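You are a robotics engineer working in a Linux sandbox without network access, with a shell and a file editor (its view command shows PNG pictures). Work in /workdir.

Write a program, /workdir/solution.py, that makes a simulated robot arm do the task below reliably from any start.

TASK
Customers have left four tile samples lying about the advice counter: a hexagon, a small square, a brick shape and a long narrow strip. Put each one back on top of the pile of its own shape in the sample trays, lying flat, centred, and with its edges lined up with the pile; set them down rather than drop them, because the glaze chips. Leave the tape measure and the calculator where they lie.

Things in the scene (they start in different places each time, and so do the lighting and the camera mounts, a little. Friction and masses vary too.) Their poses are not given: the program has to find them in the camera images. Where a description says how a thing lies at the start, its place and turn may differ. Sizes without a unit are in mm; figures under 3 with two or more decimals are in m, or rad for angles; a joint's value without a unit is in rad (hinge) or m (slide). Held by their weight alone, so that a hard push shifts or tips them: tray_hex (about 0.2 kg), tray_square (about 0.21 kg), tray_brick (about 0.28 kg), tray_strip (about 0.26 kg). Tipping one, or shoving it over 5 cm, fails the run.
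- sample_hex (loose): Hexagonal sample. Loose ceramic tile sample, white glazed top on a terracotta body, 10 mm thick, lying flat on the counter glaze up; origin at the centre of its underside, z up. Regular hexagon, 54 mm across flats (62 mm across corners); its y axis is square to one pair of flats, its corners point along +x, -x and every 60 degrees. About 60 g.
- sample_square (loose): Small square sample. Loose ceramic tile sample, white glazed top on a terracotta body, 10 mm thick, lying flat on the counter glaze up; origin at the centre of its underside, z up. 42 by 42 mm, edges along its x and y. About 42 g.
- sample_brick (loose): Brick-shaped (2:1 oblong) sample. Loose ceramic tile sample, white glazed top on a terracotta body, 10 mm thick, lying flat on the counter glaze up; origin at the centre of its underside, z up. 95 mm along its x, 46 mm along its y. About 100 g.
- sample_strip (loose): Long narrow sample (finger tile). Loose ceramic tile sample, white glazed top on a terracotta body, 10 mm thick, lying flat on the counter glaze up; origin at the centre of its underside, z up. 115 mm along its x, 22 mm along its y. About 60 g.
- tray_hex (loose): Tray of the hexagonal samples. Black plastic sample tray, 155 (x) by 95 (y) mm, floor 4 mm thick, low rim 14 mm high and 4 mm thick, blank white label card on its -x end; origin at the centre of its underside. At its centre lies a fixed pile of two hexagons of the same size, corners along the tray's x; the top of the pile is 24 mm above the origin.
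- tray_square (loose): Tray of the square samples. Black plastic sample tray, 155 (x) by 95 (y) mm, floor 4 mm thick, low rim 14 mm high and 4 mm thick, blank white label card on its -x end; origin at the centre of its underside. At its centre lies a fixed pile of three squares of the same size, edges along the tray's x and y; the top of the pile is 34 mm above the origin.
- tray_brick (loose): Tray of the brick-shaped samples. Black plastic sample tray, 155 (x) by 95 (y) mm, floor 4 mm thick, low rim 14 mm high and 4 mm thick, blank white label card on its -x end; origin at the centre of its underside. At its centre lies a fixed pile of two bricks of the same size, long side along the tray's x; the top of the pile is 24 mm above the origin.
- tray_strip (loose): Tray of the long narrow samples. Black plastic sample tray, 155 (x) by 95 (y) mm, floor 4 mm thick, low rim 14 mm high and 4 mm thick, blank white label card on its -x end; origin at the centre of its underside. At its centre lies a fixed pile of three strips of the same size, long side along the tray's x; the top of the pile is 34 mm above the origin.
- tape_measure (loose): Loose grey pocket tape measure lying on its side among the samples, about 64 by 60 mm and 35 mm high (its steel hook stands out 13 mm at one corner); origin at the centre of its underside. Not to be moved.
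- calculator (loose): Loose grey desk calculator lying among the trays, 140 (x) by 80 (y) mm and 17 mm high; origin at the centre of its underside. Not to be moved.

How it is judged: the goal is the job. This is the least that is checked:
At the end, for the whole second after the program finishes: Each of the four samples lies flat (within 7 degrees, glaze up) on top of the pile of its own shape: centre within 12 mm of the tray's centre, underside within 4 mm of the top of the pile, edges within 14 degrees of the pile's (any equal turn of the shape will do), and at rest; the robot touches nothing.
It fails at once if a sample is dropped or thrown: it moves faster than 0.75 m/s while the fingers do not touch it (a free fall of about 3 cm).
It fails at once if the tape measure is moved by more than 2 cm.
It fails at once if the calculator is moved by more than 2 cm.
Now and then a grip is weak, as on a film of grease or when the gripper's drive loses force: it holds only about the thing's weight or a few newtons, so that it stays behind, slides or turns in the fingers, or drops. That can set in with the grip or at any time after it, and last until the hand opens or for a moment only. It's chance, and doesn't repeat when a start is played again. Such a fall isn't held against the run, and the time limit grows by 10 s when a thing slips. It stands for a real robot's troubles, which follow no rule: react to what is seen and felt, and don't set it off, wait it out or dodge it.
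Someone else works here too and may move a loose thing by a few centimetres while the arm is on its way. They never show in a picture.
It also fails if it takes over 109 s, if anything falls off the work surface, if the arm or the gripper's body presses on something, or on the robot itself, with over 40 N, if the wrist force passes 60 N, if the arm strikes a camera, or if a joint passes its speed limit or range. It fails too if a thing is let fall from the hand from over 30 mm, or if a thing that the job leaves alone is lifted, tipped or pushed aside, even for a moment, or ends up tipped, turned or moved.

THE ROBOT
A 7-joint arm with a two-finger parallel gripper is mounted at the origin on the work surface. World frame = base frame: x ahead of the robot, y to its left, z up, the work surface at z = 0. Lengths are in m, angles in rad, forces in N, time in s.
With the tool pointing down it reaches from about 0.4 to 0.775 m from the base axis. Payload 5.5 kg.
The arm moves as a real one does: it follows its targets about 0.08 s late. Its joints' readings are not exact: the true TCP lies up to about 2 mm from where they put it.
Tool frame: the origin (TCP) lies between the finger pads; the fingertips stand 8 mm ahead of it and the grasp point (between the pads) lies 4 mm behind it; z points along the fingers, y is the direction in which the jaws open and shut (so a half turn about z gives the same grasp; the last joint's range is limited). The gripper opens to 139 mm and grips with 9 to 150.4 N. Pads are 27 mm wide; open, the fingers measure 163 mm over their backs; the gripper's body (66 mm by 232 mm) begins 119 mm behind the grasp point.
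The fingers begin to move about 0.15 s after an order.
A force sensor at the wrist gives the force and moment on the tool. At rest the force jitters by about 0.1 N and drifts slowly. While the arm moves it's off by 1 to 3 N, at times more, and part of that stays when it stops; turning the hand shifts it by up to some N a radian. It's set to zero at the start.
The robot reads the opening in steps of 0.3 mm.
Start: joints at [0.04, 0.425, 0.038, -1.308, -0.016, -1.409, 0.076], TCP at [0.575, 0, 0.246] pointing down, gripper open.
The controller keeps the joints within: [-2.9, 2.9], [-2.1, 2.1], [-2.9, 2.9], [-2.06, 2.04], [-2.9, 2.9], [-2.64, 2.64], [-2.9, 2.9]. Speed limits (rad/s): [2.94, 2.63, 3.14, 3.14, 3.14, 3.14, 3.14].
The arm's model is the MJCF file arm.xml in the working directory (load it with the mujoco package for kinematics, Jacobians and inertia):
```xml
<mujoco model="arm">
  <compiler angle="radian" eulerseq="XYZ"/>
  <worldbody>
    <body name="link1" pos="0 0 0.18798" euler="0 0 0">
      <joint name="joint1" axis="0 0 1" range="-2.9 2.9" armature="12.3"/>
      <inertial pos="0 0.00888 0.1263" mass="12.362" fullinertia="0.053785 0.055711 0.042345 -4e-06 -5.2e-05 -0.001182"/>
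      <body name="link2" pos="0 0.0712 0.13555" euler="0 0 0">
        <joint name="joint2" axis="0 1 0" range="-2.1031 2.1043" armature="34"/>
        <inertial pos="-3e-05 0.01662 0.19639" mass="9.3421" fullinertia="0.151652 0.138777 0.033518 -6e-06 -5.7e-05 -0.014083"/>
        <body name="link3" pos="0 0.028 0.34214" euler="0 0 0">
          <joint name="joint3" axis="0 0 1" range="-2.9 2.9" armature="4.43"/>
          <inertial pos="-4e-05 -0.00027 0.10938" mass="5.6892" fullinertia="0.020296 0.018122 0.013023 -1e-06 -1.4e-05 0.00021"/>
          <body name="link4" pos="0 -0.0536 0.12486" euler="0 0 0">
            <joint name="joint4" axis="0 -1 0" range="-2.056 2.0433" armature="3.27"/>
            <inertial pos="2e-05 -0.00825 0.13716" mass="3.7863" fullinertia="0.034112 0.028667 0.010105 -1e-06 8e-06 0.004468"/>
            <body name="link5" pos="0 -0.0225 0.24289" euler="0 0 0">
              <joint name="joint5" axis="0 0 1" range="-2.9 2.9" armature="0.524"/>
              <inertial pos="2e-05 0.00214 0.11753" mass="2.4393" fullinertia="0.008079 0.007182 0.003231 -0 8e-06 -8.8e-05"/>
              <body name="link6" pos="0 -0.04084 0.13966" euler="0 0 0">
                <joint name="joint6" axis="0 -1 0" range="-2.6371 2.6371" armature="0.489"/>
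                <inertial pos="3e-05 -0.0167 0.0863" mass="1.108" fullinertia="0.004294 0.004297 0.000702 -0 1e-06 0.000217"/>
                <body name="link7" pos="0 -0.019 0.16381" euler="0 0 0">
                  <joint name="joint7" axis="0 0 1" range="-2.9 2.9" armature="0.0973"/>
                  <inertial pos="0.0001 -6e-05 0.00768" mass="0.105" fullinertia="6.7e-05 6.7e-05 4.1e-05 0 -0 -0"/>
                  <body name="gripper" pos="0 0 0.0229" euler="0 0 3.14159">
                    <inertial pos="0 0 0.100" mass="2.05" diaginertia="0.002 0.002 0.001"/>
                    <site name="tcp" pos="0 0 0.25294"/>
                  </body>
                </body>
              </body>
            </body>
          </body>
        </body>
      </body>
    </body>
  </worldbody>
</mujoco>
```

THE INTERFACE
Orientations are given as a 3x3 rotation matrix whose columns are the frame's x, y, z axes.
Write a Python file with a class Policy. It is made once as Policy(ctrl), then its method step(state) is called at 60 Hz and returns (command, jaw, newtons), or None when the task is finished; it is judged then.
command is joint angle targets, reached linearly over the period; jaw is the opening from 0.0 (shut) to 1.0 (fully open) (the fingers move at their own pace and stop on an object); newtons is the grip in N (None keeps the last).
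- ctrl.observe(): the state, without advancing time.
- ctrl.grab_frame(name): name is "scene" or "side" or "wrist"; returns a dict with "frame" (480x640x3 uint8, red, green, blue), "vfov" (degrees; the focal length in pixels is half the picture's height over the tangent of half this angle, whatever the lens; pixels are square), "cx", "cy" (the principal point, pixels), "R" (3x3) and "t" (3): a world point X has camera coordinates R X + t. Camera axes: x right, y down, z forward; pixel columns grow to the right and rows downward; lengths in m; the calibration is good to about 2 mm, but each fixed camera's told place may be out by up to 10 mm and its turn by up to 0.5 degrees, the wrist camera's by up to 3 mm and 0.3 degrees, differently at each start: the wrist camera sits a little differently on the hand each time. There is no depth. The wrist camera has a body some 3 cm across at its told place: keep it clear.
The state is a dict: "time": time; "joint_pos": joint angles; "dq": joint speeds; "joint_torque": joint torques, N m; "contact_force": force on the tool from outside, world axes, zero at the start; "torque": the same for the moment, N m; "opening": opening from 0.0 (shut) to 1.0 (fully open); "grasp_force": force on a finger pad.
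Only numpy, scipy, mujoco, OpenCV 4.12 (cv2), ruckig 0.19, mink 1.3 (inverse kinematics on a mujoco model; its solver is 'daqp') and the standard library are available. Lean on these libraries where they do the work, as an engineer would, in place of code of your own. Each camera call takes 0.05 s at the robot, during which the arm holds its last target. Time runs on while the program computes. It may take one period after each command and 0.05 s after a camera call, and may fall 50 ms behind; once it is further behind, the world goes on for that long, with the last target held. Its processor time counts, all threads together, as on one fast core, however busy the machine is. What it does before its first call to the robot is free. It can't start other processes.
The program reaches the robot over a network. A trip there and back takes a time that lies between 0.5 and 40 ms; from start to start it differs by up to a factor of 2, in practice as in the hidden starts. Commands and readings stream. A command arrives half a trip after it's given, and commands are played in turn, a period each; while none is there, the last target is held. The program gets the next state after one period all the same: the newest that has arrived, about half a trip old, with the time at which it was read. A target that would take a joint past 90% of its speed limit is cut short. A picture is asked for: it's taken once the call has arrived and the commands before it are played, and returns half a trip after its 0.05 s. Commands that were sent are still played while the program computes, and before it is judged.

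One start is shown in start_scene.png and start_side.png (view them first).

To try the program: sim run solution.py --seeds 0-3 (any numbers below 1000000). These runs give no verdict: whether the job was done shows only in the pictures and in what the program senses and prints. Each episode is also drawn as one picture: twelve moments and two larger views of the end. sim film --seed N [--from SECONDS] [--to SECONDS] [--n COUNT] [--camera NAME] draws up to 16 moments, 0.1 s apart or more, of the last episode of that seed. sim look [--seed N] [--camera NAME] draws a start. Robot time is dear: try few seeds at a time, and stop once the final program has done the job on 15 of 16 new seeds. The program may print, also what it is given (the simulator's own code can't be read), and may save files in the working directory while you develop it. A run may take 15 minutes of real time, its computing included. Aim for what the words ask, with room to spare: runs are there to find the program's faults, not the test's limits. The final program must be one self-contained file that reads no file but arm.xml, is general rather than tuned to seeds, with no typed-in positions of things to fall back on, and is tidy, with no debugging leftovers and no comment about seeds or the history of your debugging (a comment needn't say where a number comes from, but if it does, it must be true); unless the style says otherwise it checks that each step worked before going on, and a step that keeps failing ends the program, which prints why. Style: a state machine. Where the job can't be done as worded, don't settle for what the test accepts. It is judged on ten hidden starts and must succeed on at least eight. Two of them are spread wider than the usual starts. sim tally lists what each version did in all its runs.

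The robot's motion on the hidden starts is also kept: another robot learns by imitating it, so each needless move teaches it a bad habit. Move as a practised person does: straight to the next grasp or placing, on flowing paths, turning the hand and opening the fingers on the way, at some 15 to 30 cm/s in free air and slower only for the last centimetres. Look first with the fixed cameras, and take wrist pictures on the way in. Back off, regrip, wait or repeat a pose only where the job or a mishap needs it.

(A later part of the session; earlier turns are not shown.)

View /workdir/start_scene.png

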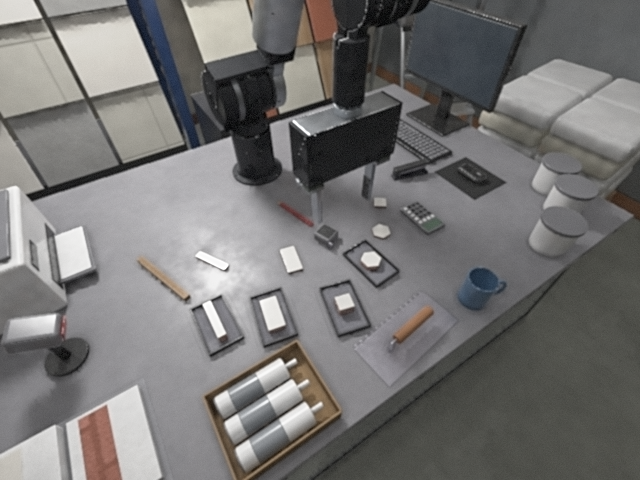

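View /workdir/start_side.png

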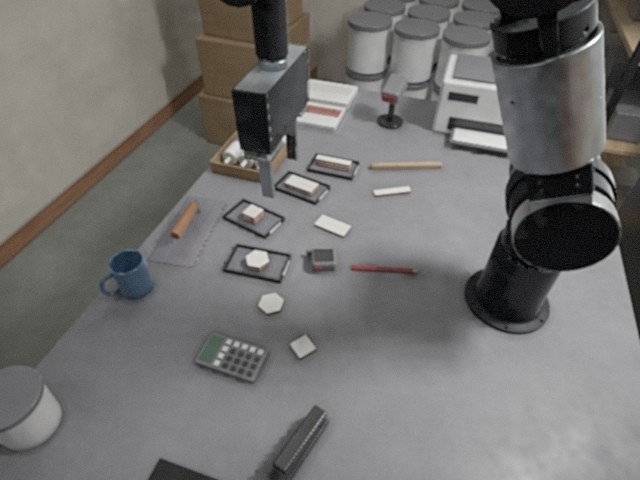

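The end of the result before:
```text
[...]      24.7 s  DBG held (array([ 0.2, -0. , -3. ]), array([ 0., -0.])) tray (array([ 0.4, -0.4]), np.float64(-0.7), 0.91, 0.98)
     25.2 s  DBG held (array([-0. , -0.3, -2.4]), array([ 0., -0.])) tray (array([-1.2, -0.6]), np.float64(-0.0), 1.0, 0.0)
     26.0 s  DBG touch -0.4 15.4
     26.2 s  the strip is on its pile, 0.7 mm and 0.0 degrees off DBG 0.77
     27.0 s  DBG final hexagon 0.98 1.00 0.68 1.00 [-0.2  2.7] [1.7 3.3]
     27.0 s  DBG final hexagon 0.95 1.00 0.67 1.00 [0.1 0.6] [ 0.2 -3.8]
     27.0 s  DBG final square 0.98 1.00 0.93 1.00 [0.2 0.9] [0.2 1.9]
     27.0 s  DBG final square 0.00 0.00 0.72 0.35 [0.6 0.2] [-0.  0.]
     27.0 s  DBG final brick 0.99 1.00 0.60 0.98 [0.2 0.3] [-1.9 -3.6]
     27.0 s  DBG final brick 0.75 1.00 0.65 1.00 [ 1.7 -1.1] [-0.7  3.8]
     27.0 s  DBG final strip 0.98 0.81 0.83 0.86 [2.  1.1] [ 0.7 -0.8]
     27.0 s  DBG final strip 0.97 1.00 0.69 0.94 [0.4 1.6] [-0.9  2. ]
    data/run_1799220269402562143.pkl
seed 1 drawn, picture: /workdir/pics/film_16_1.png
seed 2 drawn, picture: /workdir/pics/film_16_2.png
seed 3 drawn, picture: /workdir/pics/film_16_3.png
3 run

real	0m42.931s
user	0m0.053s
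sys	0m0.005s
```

```bash
cd /workdir; python dev/plot.py data/run_1799220271835703399.pkl 0 12.5
```

View /workdir/pics/plot.png

View /workdir/pics/film_16_1.png

```text
slow steps [(0.0, 'LEAVE', 0.982)]
```

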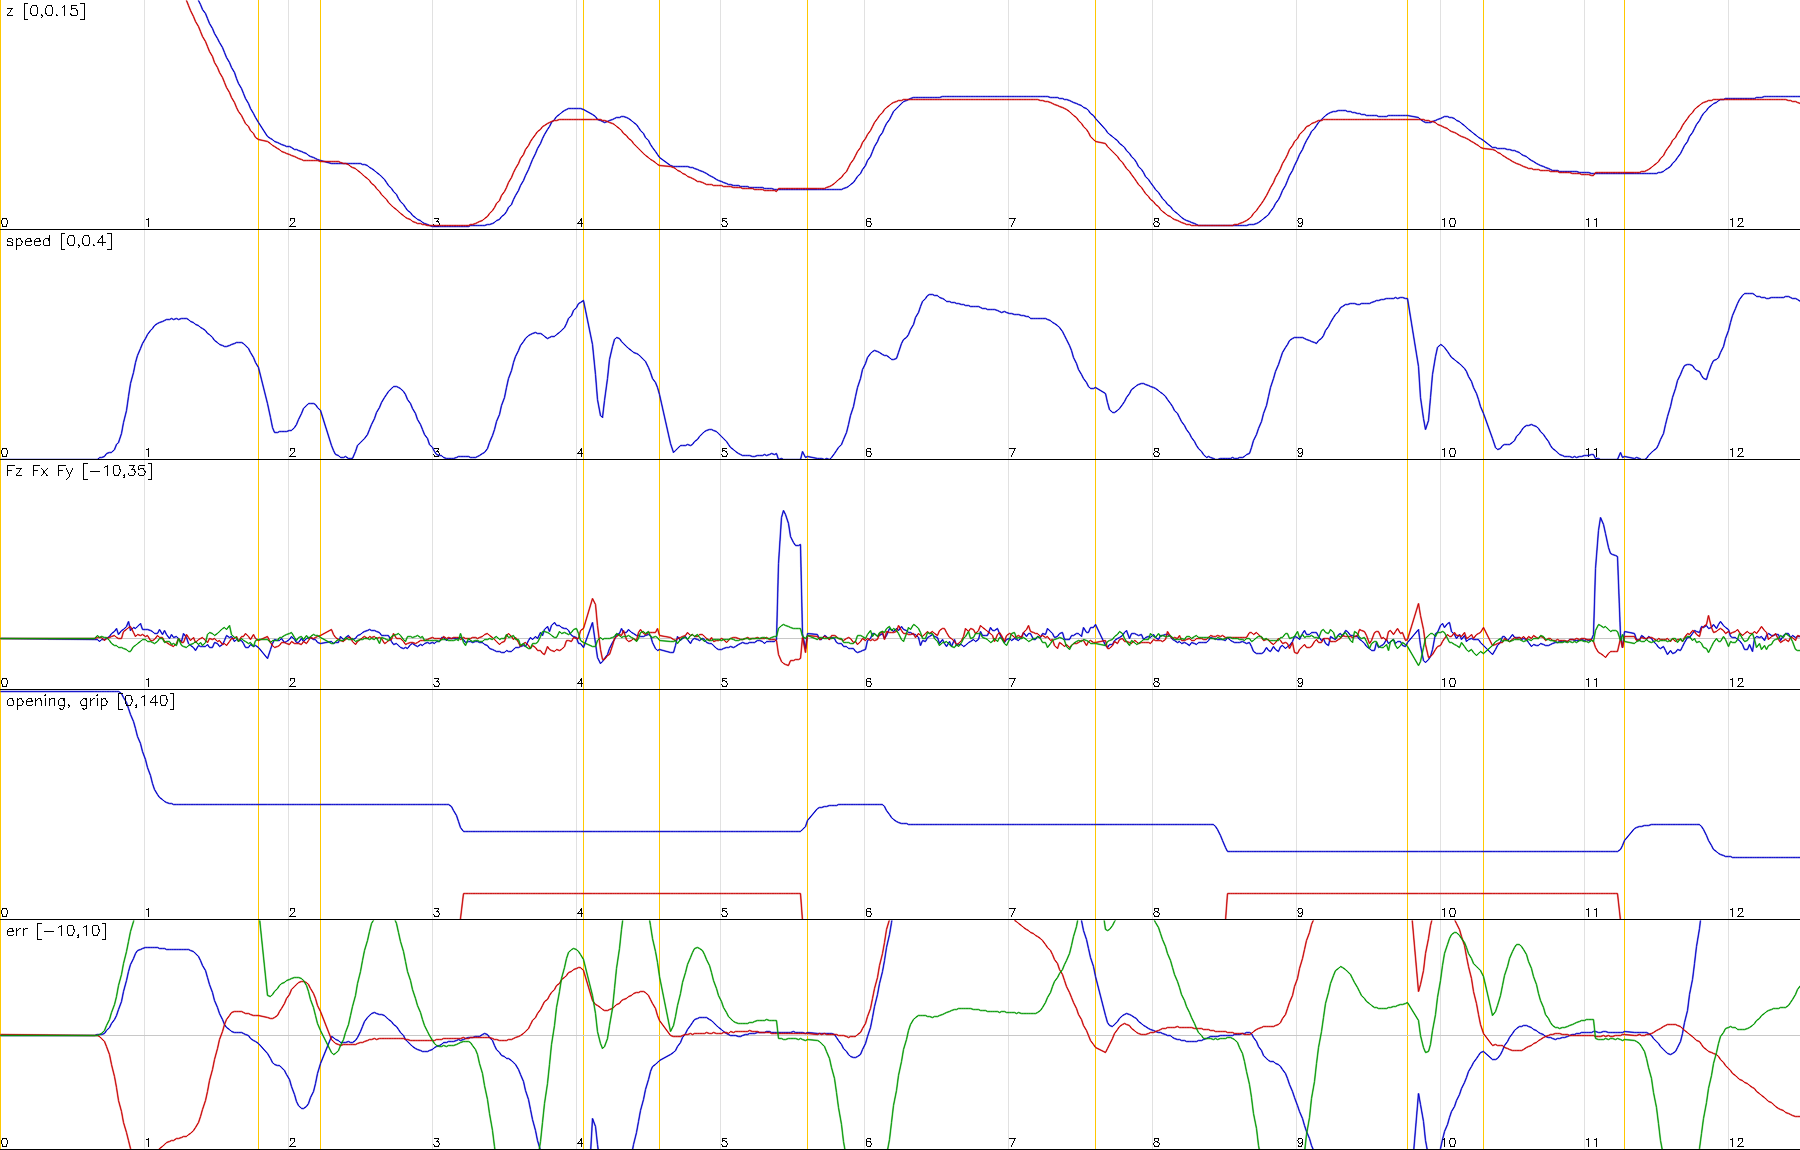

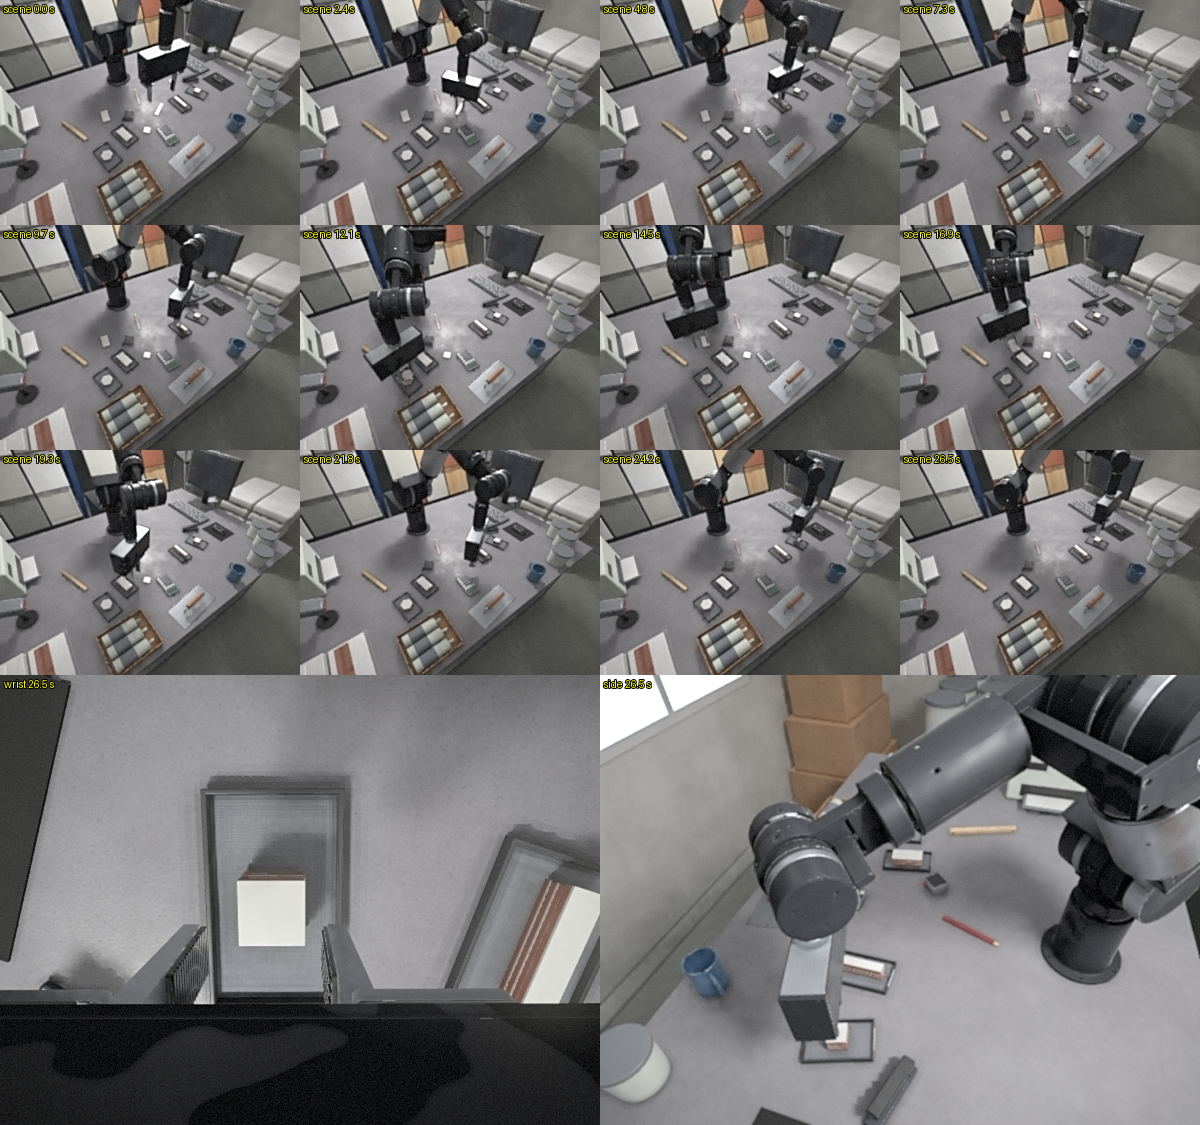

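```bash
cd /workdir; cat > dev/t2.py <<'E'
import sys,pickle,glob,numpy as np,cv2
sys.path.insert(0,'.'); from solution import *
ims=[]
for f in sorted(glob.glob('data/run_*'))[-3:]:
    L=pickle.load(open(f,'rb')); A=Arm(); st=L['steps']
    w=[x for x in L['frames'] if x[1]=='wrist']; mount=inv(A.hand_at(st[0][0]['joint_pos']))@View(w[0][2]).pose
    for i,n,fr in w[1:]:
        if st[i-1][2]!='RELEASE': continue
        op=st[i][0]['opening']*.139; sh=min(SHAPES,key=lambda s:abs(s.width-st[i-5][0]['opening']*.139))
        v=View(fr); v.hand=v.pose@inv(mount); v.hide_gripper_body()
        g=v.hand@pose_at(z=-.003); a=v.fit(SAMPLE_EDGES[sh],g,reaches=(10,6,3,2))
        v.hide_fingers(op+.004,0.002); b=v.fit(SAMPLE_EDGES[sh],g,reaches=(10,6,3,2))
        print(sh.name,round((op-sh.width)*1e3,1),'%.2f %.2f | %.2f %.2f'%(a.quality,a.seen,b.quality,b.seen),gap(a.pose,b.pose))
        im=cv2.resize(v.rgb[140:360,190:380],None,fx=2.5,fy=2.5)
        o,c,vis,_=v.match(SAMPLE_EDGES[sh],a.pose,3)
        for p,oo,cc,vv in zip(v.project(transform(a.pose,SAMPLE_EDGES[sh].points)),o,c,vis): cv2.circle(im,tuple(((p-[190,140]+.5)*2.5).astype(int).tolist()),2,(0,0,255) if not vv else (0,255,0) if cc*np.exp(-.5*(oo/1.5)**2)>.6 else (255,0,0),-1)
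        ims.append(im)
cv2.imwrite('pics/z.png',np.vstack([np.hstack(ims[i:i+4]) for i in range(0,12,4)])[...,::-1])
E
python dev/t2.py
```

View /workdir/pics/z.png

```text
strip 6.1 0.85 0.61 | 0.97 0.49 8.572202428425865e-05
hexagon 6.3 0.96 0.67 | 0.99 0.50 0.00015215643137782555
brick 6.4 0.92 0.62 | 0.94 0.50 0.00019434752778886395
square 6.2 0.59 0.71 | 0.96 0.52 0.00010203707456664977
hexagon 6.3 0.65 0.67 | 0.65 0.67 0.0
brick 6.4 0.91 0.63 | 0.91 0.63 0.0
square 6.2 0.66 0.71 | 0.66 0.71 0.0
strip 6.1 0.76 0.61 | 0.76 0.61 0.0
hexagon 6.3 0.68 0.67 | 0.68 0.67 0.0
square 6.2 0.79 0.71 | 0.79 0.71 0.0
strip 6.1 0.80 0.61 | 0.80 0.61 0.0
brick 6.4 0.77 0.61 | 0.77 0.61 0.0
```

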